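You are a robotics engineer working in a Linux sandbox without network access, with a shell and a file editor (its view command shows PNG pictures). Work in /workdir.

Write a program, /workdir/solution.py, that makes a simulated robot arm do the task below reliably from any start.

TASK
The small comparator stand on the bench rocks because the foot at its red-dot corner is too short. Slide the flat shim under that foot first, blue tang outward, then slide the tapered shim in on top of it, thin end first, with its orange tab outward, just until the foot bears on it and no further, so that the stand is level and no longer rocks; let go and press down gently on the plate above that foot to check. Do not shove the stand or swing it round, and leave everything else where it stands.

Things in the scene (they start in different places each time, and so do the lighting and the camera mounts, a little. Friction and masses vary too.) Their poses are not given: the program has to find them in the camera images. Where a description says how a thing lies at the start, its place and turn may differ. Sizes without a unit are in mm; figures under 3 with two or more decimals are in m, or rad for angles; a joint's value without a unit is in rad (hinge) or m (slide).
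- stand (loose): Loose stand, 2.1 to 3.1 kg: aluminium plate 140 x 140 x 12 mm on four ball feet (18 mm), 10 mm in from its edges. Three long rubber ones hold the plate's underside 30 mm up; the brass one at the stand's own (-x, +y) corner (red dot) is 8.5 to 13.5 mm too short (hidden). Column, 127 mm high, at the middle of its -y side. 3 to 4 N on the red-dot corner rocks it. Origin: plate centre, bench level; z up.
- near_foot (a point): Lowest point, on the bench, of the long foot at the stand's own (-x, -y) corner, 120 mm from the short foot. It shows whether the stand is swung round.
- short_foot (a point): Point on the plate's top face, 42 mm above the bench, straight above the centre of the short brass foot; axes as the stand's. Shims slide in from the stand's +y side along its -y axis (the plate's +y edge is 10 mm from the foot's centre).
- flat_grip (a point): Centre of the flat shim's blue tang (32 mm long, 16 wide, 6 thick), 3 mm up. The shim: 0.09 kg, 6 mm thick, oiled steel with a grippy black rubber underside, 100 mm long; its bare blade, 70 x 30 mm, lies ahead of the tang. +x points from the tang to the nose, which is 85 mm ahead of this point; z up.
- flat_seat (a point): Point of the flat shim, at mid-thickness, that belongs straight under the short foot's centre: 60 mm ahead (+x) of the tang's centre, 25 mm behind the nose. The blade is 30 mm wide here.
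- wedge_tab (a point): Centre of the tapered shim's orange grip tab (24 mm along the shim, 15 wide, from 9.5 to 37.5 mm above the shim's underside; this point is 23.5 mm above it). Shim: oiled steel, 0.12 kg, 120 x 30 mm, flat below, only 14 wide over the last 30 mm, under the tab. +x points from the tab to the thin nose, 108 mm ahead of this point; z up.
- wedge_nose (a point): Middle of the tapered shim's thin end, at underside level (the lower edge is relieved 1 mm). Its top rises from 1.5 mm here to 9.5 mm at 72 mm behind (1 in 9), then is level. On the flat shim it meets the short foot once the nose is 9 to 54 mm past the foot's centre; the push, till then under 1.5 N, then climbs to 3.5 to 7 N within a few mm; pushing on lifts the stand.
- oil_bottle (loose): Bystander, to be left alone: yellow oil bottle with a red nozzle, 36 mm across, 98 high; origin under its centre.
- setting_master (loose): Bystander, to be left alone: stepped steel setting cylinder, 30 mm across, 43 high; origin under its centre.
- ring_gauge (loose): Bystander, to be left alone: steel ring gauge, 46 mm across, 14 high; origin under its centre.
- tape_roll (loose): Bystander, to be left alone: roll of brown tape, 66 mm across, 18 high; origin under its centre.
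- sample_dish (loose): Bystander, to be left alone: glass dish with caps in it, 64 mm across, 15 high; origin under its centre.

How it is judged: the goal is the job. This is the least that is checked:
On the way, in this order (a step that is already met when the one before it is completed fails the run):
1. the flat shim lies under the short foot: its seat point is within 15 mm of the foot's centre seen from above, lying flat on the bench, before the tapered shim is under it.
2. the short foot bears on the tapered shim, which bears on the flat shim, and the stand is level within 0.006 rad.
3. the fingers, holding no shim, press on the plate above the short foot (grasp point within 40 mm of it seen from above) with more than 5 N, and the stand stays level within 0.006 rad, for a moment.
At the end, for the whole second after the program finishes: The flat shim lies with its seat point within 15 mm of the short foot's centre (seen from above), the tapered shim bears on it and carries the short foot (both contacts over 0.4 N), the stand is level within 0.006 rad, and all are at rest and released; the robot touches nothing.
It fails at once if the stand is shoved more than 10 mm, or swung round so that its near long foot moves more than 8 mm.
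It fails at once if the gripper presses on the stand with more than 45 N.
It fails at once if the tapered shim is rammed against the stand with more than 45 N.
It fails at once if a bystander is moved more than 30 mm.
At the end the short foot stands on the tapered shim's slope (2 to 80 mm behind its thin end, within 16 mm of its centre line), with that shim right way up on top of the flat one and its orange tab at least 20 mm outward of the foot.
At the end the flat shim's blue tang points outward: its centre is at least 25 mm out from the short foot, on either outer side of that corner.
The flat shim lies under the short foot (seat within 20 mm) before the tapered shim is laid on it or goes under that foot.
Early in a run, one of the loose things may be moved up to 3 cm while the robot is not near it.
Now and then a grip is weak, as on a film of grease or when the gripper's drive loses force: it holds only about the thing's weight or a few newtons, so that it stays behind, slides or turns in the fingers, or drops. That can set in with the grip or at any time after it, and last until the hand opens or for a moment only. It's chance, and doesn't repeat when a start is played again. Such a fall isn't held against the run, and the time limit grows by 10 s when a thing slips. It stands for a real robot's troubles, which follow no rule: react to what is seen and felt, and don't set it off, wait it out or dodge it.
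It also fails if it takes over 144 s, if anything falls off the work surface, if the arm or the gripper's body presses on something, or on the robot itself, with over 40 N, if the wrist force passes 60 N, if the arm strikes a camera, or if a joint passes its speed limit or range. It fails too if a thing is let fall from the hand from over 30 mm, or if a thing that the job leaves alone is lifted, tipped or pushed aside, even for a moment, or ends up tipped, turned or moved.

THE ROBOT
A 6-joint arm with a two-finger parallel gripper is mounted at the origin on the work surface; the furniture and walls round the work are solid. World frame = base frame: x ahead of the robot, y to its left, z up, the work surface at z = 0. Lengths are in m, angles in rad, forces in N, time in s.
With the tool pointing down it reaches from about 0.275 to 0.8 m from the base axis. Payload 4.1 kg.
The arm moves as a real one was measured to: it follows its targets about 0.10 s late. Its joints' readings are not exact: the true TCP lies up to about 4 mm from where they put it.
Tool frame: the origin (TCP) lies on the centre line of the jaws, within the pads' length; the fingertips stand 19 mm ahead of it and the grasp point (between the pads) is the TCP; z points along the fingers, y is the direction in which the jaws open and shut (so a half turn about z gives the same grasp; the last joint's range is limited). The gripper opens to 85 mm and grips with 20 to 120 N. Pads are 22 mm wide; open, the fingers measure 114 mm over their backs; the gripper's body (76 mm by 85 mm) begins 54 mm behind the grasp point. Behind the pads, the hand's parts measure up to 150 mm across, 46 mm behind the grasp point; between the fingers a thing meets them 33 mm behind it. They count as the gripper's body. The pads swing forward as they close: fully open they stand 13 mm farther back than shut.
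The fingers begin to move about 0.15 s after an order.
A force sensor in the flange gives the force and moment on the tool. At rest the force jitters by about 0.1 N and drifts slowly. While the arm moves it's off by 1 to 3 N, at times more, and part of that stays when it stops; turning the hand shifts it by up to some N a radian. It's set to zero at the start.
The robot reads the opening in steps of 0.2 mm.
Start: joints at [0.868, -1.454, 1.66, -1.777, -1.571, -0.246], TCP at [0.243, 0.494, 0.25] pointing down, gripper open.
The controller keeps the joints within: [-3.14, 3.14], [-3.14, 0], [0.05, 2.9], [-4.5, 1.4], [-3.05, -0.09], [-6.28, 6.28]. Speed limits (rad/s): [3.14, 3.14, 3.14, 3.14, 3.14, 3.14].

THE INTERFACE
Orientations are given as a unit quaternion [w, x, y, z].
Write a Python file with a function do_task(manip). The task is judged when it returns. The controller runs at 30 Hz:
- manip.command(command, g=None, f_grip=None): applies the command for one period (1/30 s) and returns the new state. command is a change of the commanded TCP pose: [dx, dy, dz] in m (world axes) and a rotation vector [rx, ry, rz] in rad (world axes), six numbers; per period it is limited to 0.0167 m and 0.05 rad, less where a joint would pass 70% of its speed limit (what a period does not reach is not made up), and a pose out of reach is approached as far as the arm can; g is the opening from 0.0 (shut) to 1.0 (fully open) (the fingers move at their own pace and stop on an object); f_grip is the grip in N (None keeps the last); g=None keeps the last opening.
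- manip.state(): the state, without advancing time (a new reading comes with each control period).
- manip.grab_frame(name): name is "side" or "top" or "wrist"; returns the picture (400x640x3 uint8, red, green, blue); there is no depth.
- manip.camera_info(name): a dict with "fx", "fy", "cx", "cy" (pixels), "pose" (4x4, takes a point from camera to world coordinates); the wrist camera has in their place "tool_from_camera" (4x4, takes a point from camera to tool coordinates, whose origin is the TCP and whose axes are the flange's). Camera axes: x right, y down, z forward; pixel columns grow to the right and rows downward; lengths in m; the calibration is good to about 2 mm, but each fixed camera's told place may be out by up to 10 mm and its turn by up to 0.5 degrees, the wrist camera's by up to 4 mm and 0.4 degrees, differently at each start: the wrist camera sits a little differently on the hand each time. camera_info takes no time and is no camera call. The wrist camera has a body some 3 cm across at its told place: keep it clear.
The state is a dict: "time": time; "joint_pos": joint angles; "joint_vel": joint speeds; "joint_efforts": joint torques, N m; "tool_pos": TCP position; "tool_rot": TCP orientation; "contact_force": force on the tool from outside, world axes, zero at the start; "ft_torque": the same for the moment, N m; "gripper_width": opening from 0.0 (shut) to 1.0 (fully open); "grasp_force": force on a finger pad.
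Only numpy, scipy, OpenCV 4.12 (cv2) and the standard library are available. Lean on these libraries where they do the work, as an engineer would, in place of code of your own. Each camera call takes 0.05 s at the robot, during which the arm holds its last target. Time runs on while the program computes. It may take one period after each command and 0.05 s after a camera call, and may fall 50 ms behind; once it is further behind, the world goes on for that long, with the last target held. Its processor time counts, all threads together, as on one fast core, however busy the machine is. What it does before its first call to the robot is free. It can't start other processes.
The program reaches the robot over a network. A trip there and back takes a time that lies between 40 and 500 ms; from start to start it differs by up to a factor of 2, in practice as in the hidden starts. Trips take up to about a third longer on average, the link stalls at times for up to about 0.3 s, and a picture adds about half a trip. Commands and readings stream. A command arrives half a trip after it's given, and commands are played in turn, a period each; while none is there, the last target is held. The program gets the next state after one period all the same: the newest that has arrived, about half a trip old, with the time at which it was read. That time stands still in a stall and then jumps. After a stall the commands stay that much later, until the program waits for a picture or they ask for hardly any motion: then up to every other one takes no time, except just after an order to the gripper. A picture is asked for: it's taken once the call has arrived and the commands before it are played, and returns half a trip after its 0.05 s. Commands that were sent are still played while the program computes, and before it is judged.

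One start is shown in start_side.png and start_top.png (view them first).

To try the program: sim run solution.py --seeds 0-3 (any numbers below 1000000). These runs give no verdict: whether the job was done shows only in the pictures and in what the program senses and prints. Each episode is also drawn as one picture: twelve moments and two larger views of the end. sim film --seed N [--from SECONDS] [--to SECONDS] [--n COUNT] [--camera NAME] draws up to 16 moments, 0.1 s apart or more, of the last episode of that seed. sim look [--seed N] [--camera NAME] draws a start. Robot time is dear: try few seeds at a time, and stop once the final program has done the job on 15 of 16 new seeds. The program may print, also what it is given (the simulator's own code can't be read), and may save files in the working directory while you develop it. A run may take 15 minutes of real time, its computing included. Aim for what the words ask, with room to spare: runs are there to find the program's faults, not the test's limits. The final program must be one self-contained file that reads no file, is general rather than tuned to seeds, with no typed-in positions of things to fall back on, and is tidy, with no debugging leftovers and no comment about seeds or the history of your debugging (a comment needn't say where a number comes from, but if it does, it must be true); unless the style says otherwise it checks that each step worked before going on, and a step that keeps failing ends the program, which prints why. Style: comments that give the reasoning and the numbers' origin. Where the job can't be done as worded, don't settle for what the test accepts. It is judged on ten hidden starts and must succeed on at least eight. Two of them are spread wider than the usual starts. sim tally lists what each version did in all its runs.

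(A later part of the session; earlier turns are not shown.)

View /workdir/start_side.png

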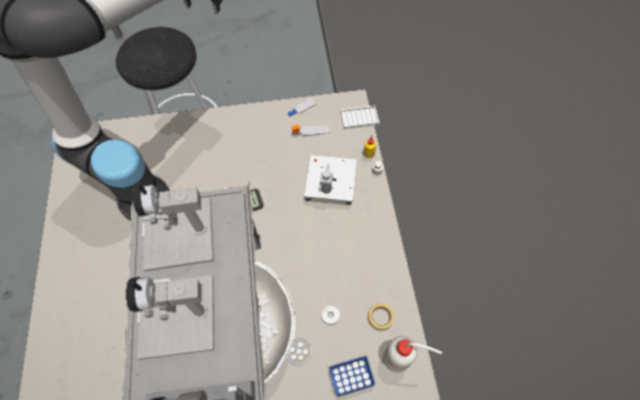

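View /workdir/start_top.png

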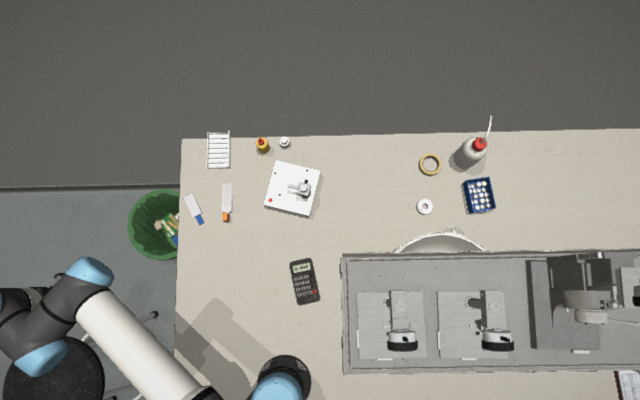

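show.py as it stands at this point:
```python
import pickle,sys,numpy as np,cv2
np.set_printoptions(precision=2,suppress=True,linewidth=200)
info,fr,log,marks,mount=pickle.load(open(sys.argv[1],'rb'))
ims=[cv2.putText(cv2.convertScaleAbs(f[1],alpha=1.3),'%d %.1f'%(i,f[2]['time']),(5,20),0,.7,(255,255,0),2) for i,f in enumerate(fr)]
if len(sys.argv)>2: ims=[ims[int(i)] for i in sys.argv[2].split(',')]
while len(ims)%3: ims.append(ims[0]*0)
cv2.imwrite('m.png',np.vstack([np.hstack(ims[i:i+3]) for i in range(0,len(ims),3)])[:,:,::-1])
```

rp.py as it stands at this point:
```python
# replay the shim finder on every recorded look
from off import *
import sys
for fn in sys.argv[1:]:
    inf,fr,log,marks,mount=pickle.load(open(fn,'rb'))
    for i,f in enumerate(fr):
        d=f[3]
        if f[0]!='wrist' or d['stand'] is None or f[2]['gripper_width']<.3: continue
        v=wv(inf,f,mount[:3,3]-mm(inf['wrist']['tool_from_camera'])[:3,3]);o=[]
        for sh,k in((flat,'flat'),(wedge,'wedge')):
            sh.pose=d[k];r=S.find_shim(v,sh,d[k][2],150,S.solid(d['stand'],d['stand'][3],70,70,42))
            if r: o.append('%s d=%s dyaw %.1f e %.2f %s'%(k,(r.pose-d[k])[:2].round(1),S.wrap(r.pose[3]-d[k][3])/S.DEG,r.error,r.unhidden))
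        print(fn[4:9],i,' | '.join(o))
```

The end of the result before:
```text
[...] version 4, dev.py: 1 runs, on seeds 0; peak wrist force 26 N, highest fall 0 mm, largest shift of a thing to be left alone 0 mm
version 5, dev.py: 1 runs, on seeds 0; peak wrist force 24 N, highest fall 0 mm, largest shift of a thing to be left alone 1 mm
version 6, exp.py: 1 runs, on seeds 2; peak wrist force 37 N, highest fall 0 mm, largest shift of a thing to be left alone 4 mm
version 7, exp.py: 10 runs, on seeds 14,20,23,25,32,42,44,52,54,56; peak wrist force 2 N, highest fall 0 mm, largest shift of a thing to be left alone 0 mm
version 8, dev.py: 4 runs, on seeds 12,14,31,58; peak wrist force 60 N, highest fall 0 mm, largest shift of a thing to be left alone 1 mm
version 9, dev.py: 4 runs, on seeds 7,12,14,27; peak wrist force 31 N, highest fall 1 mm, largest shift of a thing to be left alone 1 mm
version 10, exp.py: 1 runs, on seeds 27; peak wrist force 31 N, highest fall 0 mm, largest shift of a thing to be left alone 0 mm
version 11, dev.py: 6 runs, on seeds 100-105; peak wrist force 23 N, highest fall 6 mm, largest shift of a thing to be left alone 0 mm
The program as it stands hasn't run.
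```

```bash
cd /workdir && cat -n solution.py | sed -n '738,770p;1000,1250p'; wc -l solution.py
```

```bash
cd /workdir && python3 show.py d/r_25409.pkl; python3 rp.py d/r_25409.pkl d/r_22643.pkl; cat off.py
```

View /workdir/m.png

```text
   738	        self.overview = np.r_[np.clip(middle[0], dot[0] - 70, dot[0] + 10), middle[1] - 20, 360, 0, 10 * DEG]
   739	        self.robot.move(self.overview, 200.0)
   740	        view = self.robot.wrist_view()
   741	        self.stand = find_stand(view, 0.0)
   742	        if self.stand is None:  # try from nearer, with the shadows elsewhere
   743	            self.robot.move(np.r_[dot[:2] + [0, 70], 240, -np.pi / 2, 25 * DEG])
   744	            self.stand = find_stand(self.robot.wrist_view(), 0.0)
   745	        if self.stand is None:
   746	            raise Failure("the wrist camera does not show the stand's marks")
   747	        # What both cameras see shows how far the top camera's told pose is out. The median
   748	        # disregards a thing that was moved between the two pictures.
   749	        errors = [self.landmarks()["stand"] - dot[:2]]
   750	        bottle = find_bottle(view, self.bottle)
   751	        if bottle is not None and self.bottle is not None:
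   752	            errors.append(bottle - self.bottle)
   753	        for shim in shims:
   754	            seen = find_shim(view, shim, 0.0, 60)
   755	            if seen is not None and seen.unhidden:
   756	                errors.append((seen.pose - shim.pose)[:2])
   757	        error = np.r_[np.median(errors, 0), 0]
   758	        top.eye = top.eye + error
   759	        for shim in shims:
   760	            shim.pose[:3] += error
   761	        if self.bottle is not None:
   762	            self.bottle = self.bottle + error[:2]
   763	        self.note_scene(view, shims)
   764	        for shim in (self.flat, self.wedge):
   765	            if shim.pose is None:
   766	                self.search(shim)
   767	        known = self.landmarks()
   768	        self.side_offsets = {name: known[name] - spot for name, spot in self.landmarks_from_side().items()}
   769	        work = np.array([self.foot(), self.flat.pose[:2], self.wedge.pose[:2]])
   770	        spots = grid(work.min(0) - 160, work.max(0) + 250, 4.0)
  1000	            self.say(f"no firm grip on the {shim.name}: {robot.width():.1f} mm, {robot.state['grasp_force']:.0f} N")
  1001	            self.let_go()
  1002	            return None
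  1003	        return rows
  1004	
  1005	    @staticmethod
  1006	    def height_doubt(hand, known):
  1007	        """How far the height readings at one hand pose may differ from those at another."""
  1008	        if known is None:
  1009	            return 5.0
  1010	        return min(1.5 + np.linalg.norm((hand - known)[:2]) / 100 + 2 * abs(hand[4] - known[4]), 5.0)
  1011	
  1012	    def holding(self, shim):
  1013	        """The fingers flex, so the opening reads about 2 mm less than the handle's width."""
  1014	        return -5 < self.robot.width() - 2 * shim.half_width < 3 and self.robot.state["grasp_force"] > GRIP / 2
  1015	
  1016	    def let_go(self):
  1017	        self.robot.jaws(JAW_GAP)
  1018	        self.robot.move(raised(self.robot.pose, 35), 100.0)
  1019	
  1020	    def follow(self, shim):
  1021	        """Note that the shim lies, or would lie, straight below the hand."""
  1022	        hand = self.robot.pose
  1023	        shim.pose[:2] = hand[:2] - shim.grip(np.r_[0, 0, 0, hand[3]], hand[4])[:2]
  1024	        shim.pose[3] = hand[3]
  1025	
  1026	    def slipped(self, shim, rows):
  1027	        """Whether a shim has slid or turned in the fingers since it was gripped, or is gone."""
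  1028	        now = handle_rows(self.robot.wrist_view(), shim)
  1029	        if now is not None:
  1030	            self.follow(shim)
  1031	        if now is not None and np.abs(now - rows).max() < 2.0 and self.holding(shim):
  1032	            return False
  1033	        self.say(f"the {shim.name} has slipped")
  1034	        return True
  1035	
  1036	    def over_flat(self, shim):
  1037	        return shim is self.wedge and distances(place(shim.outline, shim.pose) * [1, 1, 0], self.flat.solids()).min() < 3
  1038	
  1039	    def carry(self, shim, spot, lean):
  1040	        """Take a shim to a spot and lower it until it lies there, still gripped. False if it slipped.
  1041	
  1042	        A shim that has slipped is let go from LIFT, since how low it hangs is no longer known.
  1043	        """
  1044	        perched = self.over_flat(shim)  # then it may lie anywhere up to 6 mm lower than thought
  1045	        height = spot[2] - self.bench
  1046	        rows = self.take(shim, lean)
  1047	        if rows is None:
  1048	            return False
  1049	        spot = np.r_[spot[:2], self.bench + height, spot[3]]  # taking may have corrected the bench's height
  1050	        robot, grip = self.robot, self.robot.pose
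  1051	        # A blade that reaches under the plate must be drawn out before it is lifted.
  1052	        backs = np.arange(0, 130, 5.0)
  1053	        outlines = place(shim.outline, shim.pose) * [1, 1, 0] - backs[:, None, None] * np.r_[unit(grip[3]), 0]
  1054	        back = backs[np.argmax(distances(outlines, [self.plate()]).min(1) > 8)]
  1055	        if back > 0:
  1056	            robot.move(raised(grip, 0.7))
  1057	            robot.move(advanced(robot.pose, -back), 50.0)
  1058	        robot.move(raised(robot.pose, LIFT), 60.0)
  1059	        goal = shim.grip(spot, lean)
  1060	        if not self.slipped(shim, rows):
  1061	            self.travel(raised(goal, LIFT), shim)
  1062	            if not self.slipped(shim, rows):
  1063	                doubt = self.height_doubt(goal, grip)
  1064	                robot.move(raised(goal, doubt + 6 * perched), 60.0)
  1065	                height = robot.touch_down(18, 4.5)
  1066	                if height is None:
  1067	                    raise Failure(f"cannot feel the {shim.name} come down")
  1068	                robot.move(np.r_[goal[:2], height, goal[3:]])
  1069	                shim.pose = spot.copy()
  1070	                return True
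  1071	            height = robot.pose[2] - goal[2]
  1072	            if height > LIFT + 1:  # it may hang nose down: come down round the nose, so that it cannot jam
  1073	                back = shim.nose - np.sqrt(max(shim.nose ** 2 - height ** 2, 0))
  1074	                spots = np.array([advanced(raised(goal, LIFT), -back * share) for share in (1, 0.5, 0)])
  1075	                robot.move(spots[np.minimum(clearance(spots, JAW_GAP, self.things(shim)), 5).argmax()], 50.0)
  1076	        self.let_go()
  1077	        return False
  1078	
  1079	    def put_by(self, shim, next_lean):
  1080	        """Put a shim down near the lane, where it can be gripped again with the lean the lane needs."""
  1081	        spot, lean = self.choose_rest(shim, next_lean)
  1082	        if self.carry(shim, spot, lean):
  1083	            self.let_go()
  1084	            self.say(f"{shim.name} put down by the lane")
  1085	
  1086	    # ---- the steps
  1087	
  1088	    def seat_flat(self):
  1089	        flat, robot = self.flat, self.robot
  1090	        for attempt in range(7):
  1091	            distance, miss, turn = self.off_lane(flat)
  1092	            lined_up = turn < 25 * DEG and miss < 100
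  1093	            planned = np.array(self.things(flat))[:, :2]
  1094	            self.look_at(flat, self.bench, self.lane.flat_lean if lined_up else 0.0, lined_up)
  1095	            distance, miss, turn = self.off_lane(flat)
  1096	            # Well within the blade's 15 mm half width and the 25 mm it reaches past its seat point.
  1097	            if -3 < distance - SEAT < 5 and miss < 4 and turn < 6 * DEG:
  1098	                self.say(f"flat shim seated: {distance - 60:+.1f} mm along, {miss:.1f} mm aside")
  1099	                return
  1100	            found = np.array(self.things(flat))[:, :2]
  1101	            if found.shape != planned.shape or np.abs(found - planned).max() > 6:
  1102	                self.choose_lane()
  1103	                distance, miss, turn = self.off_lane(flat)
  1104	            lean, entrance = self.lane.flat_lean, self.entrance(flat, self.lane.swing)
  1105	            if not lined_up or self.grip_room(flat, [flat.pose], lean)[0] < -6:
  1106	                self.put_by(flat, lean)
  1107	                continue
  1108	            if distance < entrance + 30 and miss < 15 and turn < 15 * DEG:
  1109	                if self.take(flat, lean) is None:
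  1110	                    continue
  1111	                spot = self.in_lane(max(distance, SEAT))
  1112	            else:
  1113	                spot = self.in_lane(entrance)
  1114	                if not self.carry(flat, spot, lean):
  1115	                    continue
  1116	            # Hover 0.7 mm up: the rubber does not drag, and 1.8 mm are left below the lowest foot.
  1117	            robot.move(raised(robot.pose, 0.7))
  1118	            robot.move(np.r_[flat.grip(spot, lean)[:2], robot.pose[2], spot[3], lean], 40.0)
  1119	            robot.settle()
  1120	            if robot.slide(np.linalg.norm(spot[:2] - self.in_lane(SEAT)[:2]), 25.0, 7.0):
  1121	                robot.move(raised(robot.pose, -0.6))
  1122	            self.follow(flat)
  1123	            self.let_go()
  1124	        raise Failure("the flat shim will not go under the foot")
  1125	
  1126	    def lay_wedge(self):
  1127	        """Lay the wedge on the flat shim with its nose just under the foot, and let go."""
  1128	        wedge, robot = self.wedge, self.robot
  1129	        flat_in_doubt = False
  1130	        for attempt in range(7):
  1131	            on_flat = self.over_flat(wedge)
  1132	            if flat_in_doubt and not on_flat:
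  1133	                self.seat_flat()
  1134	                flat_in_doubt = False
  1135	            self.look_at(wedge, self.bench + 6 * on_flat,
  1136	                         self.lane.push_lean if on_flat else self.lane.wedge_lean, on_flat)
  1137	            distance, miss, turn = self.off_lane(wedge)
  1138	            if on_flat and not flat_in_doubt and DEEPEST < distance < LAID + 5 and miss < 5 and turn < 5 * DEG:
  1139	                self.say(f"wedge laid: nose {wedge.nose - distance:.1f} mm in, {miss:.1f} mm aside")
  1140	                return
  1141	            # One grip does if some lean suits both ends of the way nearly as well as each alone.
  1142	            entrance = self.entrance(wedge, self.lane.swing)
  1143	            spots = [wedge.pose, self.in_lane(entrance, 6), self.in_lane(LAID, 6)]
  1144	            rooms = np.minimum([self.grip_room(wedge, spots, lean) for lean in LEANS], ROOM)
  1145	            k = (rooms.min(1) - LEANS).argmax()
  1146	            lean = LEANS[k]
  1147	            if self.over_flat(wedge) or rooms[k].min() < min(rooms.max(0).min() - 3, 5):
  1148	                flat_in_doubt |= self.over_flat(wedge)
  1149	                self.put_by(wedge, self.lane.wedge_lean)
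  1150	                continue
  1151	            if not self.carry(wedge, self.in_lane(entrance, 6), lean):
  1152	                flat_in_doubt = self.off_lane(wedge)[0] < 220
  1153	                continue
  1154	            # Just off the flat shim, and with the nose still below the lowest foot.
  1155	            robot.move(raised(robot.pose, 0.2))
  1156	            robot.settle()
  1157	            robot.slide(entrance - LAID, 25.0, 7.0)
  1158	            robot.move(raised(robot.pose, -0.2))
  1159	            self.follow(wedge)
  1160	            self.let_go()
  1161	        raise Failure("the wedge will not lie on the flat shim")
  1162	
  1163	    def drive_wedge(self, lead):
  1164	        """Push the loose wedge in until the foot bears on it."""
  1165	        wedge, robot = self.wedge, self.robot
  1166	        to_foot = self.foot() - wedge.pose[:2]
  1167	        yaw = wedge.pose[3] + wrap(np.arctan2(to_foot[1], to_foot[0]) - wedge.pose[3])
  1168	        touching = self.pusher(np.r_[wedge.pose[:3], yaw], self.lane.push_lean)
  1169	        robot.gap = 0.0
  1170	        self.travel(advanced(raised(touching, 35), -8))
  1171	        robot.move(advanced(touching, -8), 80.0)
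  1172	        robot.move(advanced(touching, -3))
  1173	        robot.zero()
  1174	        # The moment about the jaws' axis gives the push with a tenth of the force reading's noise.
  1175	        ahead, across = np.r_[unit(yaw), 0], tool_axes(touching)[:, 1]
  1176	        lever, rest = SENSOR_TO_TIP * np.cos(touching[4]), robot.mean("ft_torque", 6)
  1177	
  1178	        def push():
  1179	            return (rest - robot.mean("ft_torque", 3)) @ across / lever
  1180	
  1181	        def room_left():
  1182	            return np.linalg.norm(to_foot) - DEEPEST - (robot.pose - touching)[:3] @ ahead
  1183	        # Sliding takes about 0.4 N. Once the foot bears, the push grows by 0.2 to 0.4 N per mm as the
  1184	        # rubber feet unload, for some 15 mm; then the stand lifts and swings. So go briskly until it
  1185	        # starts to grow, and gently until it is past the 1.5 N that sliding can never take.
  1186	        if not (robot.creep(ahead, room_left(), 8.0, lead, lambda: push() > 0.75) and
  1187	                robot.creep(ahead, room_left(), 3.0, 0.8, lambda: push() > 1.5)):
  1188	            raise Failure("the wedge went all the way in without meeting the foot")
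  1189	        robot.settle(0.35)
  1190	        wedge.pose[:2] += ahead[:2] * ((robot.pose - touching)[:3] @ ahead)
  1191	        wedge.pose[3] = yaw
  1192	        self.say(f"the foot bears: nose {wedge.nose - self.off_lane(wedge)[0]:.1f} mm in, push {push():.1f} N")
  1193	        robot.move(advanced(robot.pose, -6))
  1194	        robot.move(raised(robot.pose, 35), 100.0)
  1195	
  1196	    def stands_firm(self):
  1197	        """Press gently on the plate above the foot, and feel whether the corner gives way."""
  1198	        robot, yaw = self.robot, self.in_lane(0)[3]
  1199	        spot = np.r_[place(np.r_[FOOT + [2, -2], 0], self.stand)[:2], self.bench + PLATE_TOP]
  1200	        things = [s for s in self.things() if s != self.plate()]
  1201	        options = [(a, *self.least_lean(lambda b: [hand_by_pad(spot, yaw + a, b, -HALF_PAD)], 0, things, LEANS[2:]))
  1202	                   for a in (0, -20 * DEG, 20 * DEG, -45 * DEG)]
  1203	        turn, room, lean = max(options, key=lambda o: min(o[1], ROOM) - 3 * abs(o[0]))
  1204	        target = hand_by_pad(spot, yaw + turn, lean, -HALF_PAD)
  1205	        robot.gap = 0.0
  1206	        self.travel(raised(target, 25))
  1207	        robot.move(raised(target, 2.2), 60.0)
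  1208	        rest_force, rest_moment = robot.zero(), robot.mean("ft_torque", 6)
  1209	
  1210	        def force():
  1211	            return (robot.mean("contact_force", 4) - rest_force)[2]
  1212	        # The first touch shows in the moment: 0.04 N m is half a newton at the leaning fingertips.
  1213	        if not robot.creep([0, 0, -1], 9, 2.0, 0.7,
  1214	                           lambda: np.linalg.norm(robot.mean("ft_torque", 2) - rest_moment) > 0.04):
  1215	            raise Failure("the fingertips do not find the plate")
  1216	        touched = robot.position()[2]
  1217	        # This slowly, the delay adds at most 3 N to the 6.5.
  1218	        reached = robot.creep([0, 0, -1], 2.5, 0.6, 3.0, lambda: force() > 6.5)
  1219	        robot.hold(0.9)  # the readings catch up, and the press lasts a moment
  1220	        give = touched - robot.position()[2]
  1221	        self.say(f"pressed with {force():.1f} N, and the corner gave {give:.2f} mm")
  1222	        # On the wedge the corner and the fingers give 0.05 to 0.08 mm per N; over a gap, about 0.13.
  1223	        firm = reached and give < 0.1 * force()
  1224	        robot.move(raised(robot.pose, 30), 60.0)
  1225	        return firm
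  1226	
  1227	    def run(self):
  1228	        self.survey()
  1229	        self.choose_lane()
  1230	        self.seat_flat()
  1231	        self.lay_wedge()
  1232	        for lead in (2.5, 1.0, 1.0):  # a second push starts close to bearing, so it must stop shorter
  1233	            self.drive_wedge(lead)
  1234	            firm = self.stands_firm()
  1235	            self.look_at(self.wedge, self.bench + 6, self.lane.push_lean, True)
  1236	            distance, miss, turn = self.off_lane(self.wedge)
  1237	            if miss > 8 or not DEEPEST - 4 < distance < LAID + 3:
  1238	                raise Failure("the foot is not on the wedge's slope")
  1239	            if firm:
  1240	                self.say(f"done: nose {self.wedge.nose - distance:.1f} mm in, {miss:.1f} mm aside")
  1241	                return
  1242	        raise Failure("the stand still rocks")
  1243	
  1244	
  1245	def do_task(manip):
  1246	    job = Job(manip)
  1247	    try:
  1248	        job.run()
  1249	    except Failure as reason:
  1250	        job.say(f"giving up: {reason}")
1250 solution.py
```

```text
25409 4 flat d=[-0.2 -1.1] dyaw -0.2 e 0.24 True | wedge d=[-0.2 -0.9] dyaw -0.5 e 0.19 True
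25409 9 flat d=[-0.6 -1.9] dyaw 178.9 e 0.34 True
25409 10 flat d=[0.3 0.2] dyaw 179.0 e 0.36 True
25409 11 flat d=[-0.3  0.7] dyaw -175.0 e 0.26 True
25409 12 flat d=[ 0.6 -0.4] dyaw 178.2 e 0.30 True
22643 4 flat d=[-2.3 -1.2] dyaw 0.2 e 0.18 True
22643 9 flat d=[-0.2 -1.6] dyaw -0.3 e 0.21 True
22643 13 flat d=[-0.6  0.9] dyaw 0.5 e 0.38 True
22643 14 wedge d=[ 0.9 -1.8] dyaw 0.0 e 0.26 True
22643 18 wedge d=[-1.4 -0.5] dyaw 0.3 e 0.21 True
22643 19 wedge d=[1.  2.1] dyaw 0.3 e 0.15 True
import pickle,glob,time,numpy as np,cv2,solution as S
from scipy.spatial.transform import Rotation as Rot
np.set_printoptions(precision=2,suppress=True,linewidth=200)
def mm(T): T=np.array(T,float);T[:3,3]*=1000;return T
def wv(info,f,corr=0):
    s=f[2];T=np.eye(4);T[:3,:3]=Rot.from_quat(s['tool_rot'],scalar_first=True).as_matrix();T[:3,3]=s['tool_pos']*1000
    M=mm(info['wrist']['tool_from_camera']);M[:3,3]+=corr
    return S.View(f[1],info['wrist'],T@M)
flat = S.Shim("flat shim", "blue", (15, 8, 0, 6), 0.3, (15, 85), (6, 6))
wedge = S.Shim("wedge", "orange", (12, 7.5, 9.5, 37.5), 2.5, (18, 36, 108), (9.5, 9.5, 1.5))
if __name__=='__main__':
  for fn,ci in (('d/probe2.pkl',2),(glob.glob('d/probe3*')[0],3)):
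    info,fr,log=pickle.load(open(fn,'rb'))
    c=S.mount_correction(fr[ci][1],info['wrist'],mm(info['wrist']['tool_from_camera']));print('corr',c)
    for f in fr[:7]:
        if f[0]=='side':continue
        v=wv(info,f,c) if f[0]=='wrist' else S.View(f[1],info['top'],mm(info['top']['pose']))
        t=time.time();print(f[0],S.find_shim(v,flat,0),S.find_shim(v,wedge,0),S.find_stand(v,0) if f[0]=='wrist' else S.find_dot(v),S.find_bottle(v),round(time.time()-t,2))
  info,fr,log=pickle.load(open('d/probe2.pkl','rb'));out=[]
  for s in range(60):
    im=cv2.imread(f'd/top/w{s}.png');v=S.View(im[...,::-1].copy(),info['top'],mm(info['top']['pose']))
    a,b,d,bo=S.find_shim(v,flat,0),S.find_shim(v,wedge,0),S.find_dot(v),S.find_bottle(v)
    k=1.5;im=cv2.resize(im,None,fx=k,fy=k);P=lambda p:tuple(np.int32((v.project(np.array(p,float))+.5)*k))
    for sh,r in((flat,a),(wedge,b)):
        if r is None: print(s,sh.name,'missing');continue
        cv2.line(im,P(r[0][:3]),P(S.place(np.array([sh.nose,0,0]),r[0])),(0,200,0),1)
    if d is None: print(s,'no dot')
    else: cv2.circle(im,P(d),6,(255,0,255))
    if bo is None: print(s,'no bottle')
    else: cv2.circle(im,P([*bo,33]),12,(255,0,0))
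    out.append(cv2.putText(im[190:380,250:570].copy(),str(s),(5,185),0,.6,(0,0,255),2))
  cv2.imwrite('m.png',np.vstack([np.hstack(out[i:i+6]) for i in range(0,60,6)]))
```

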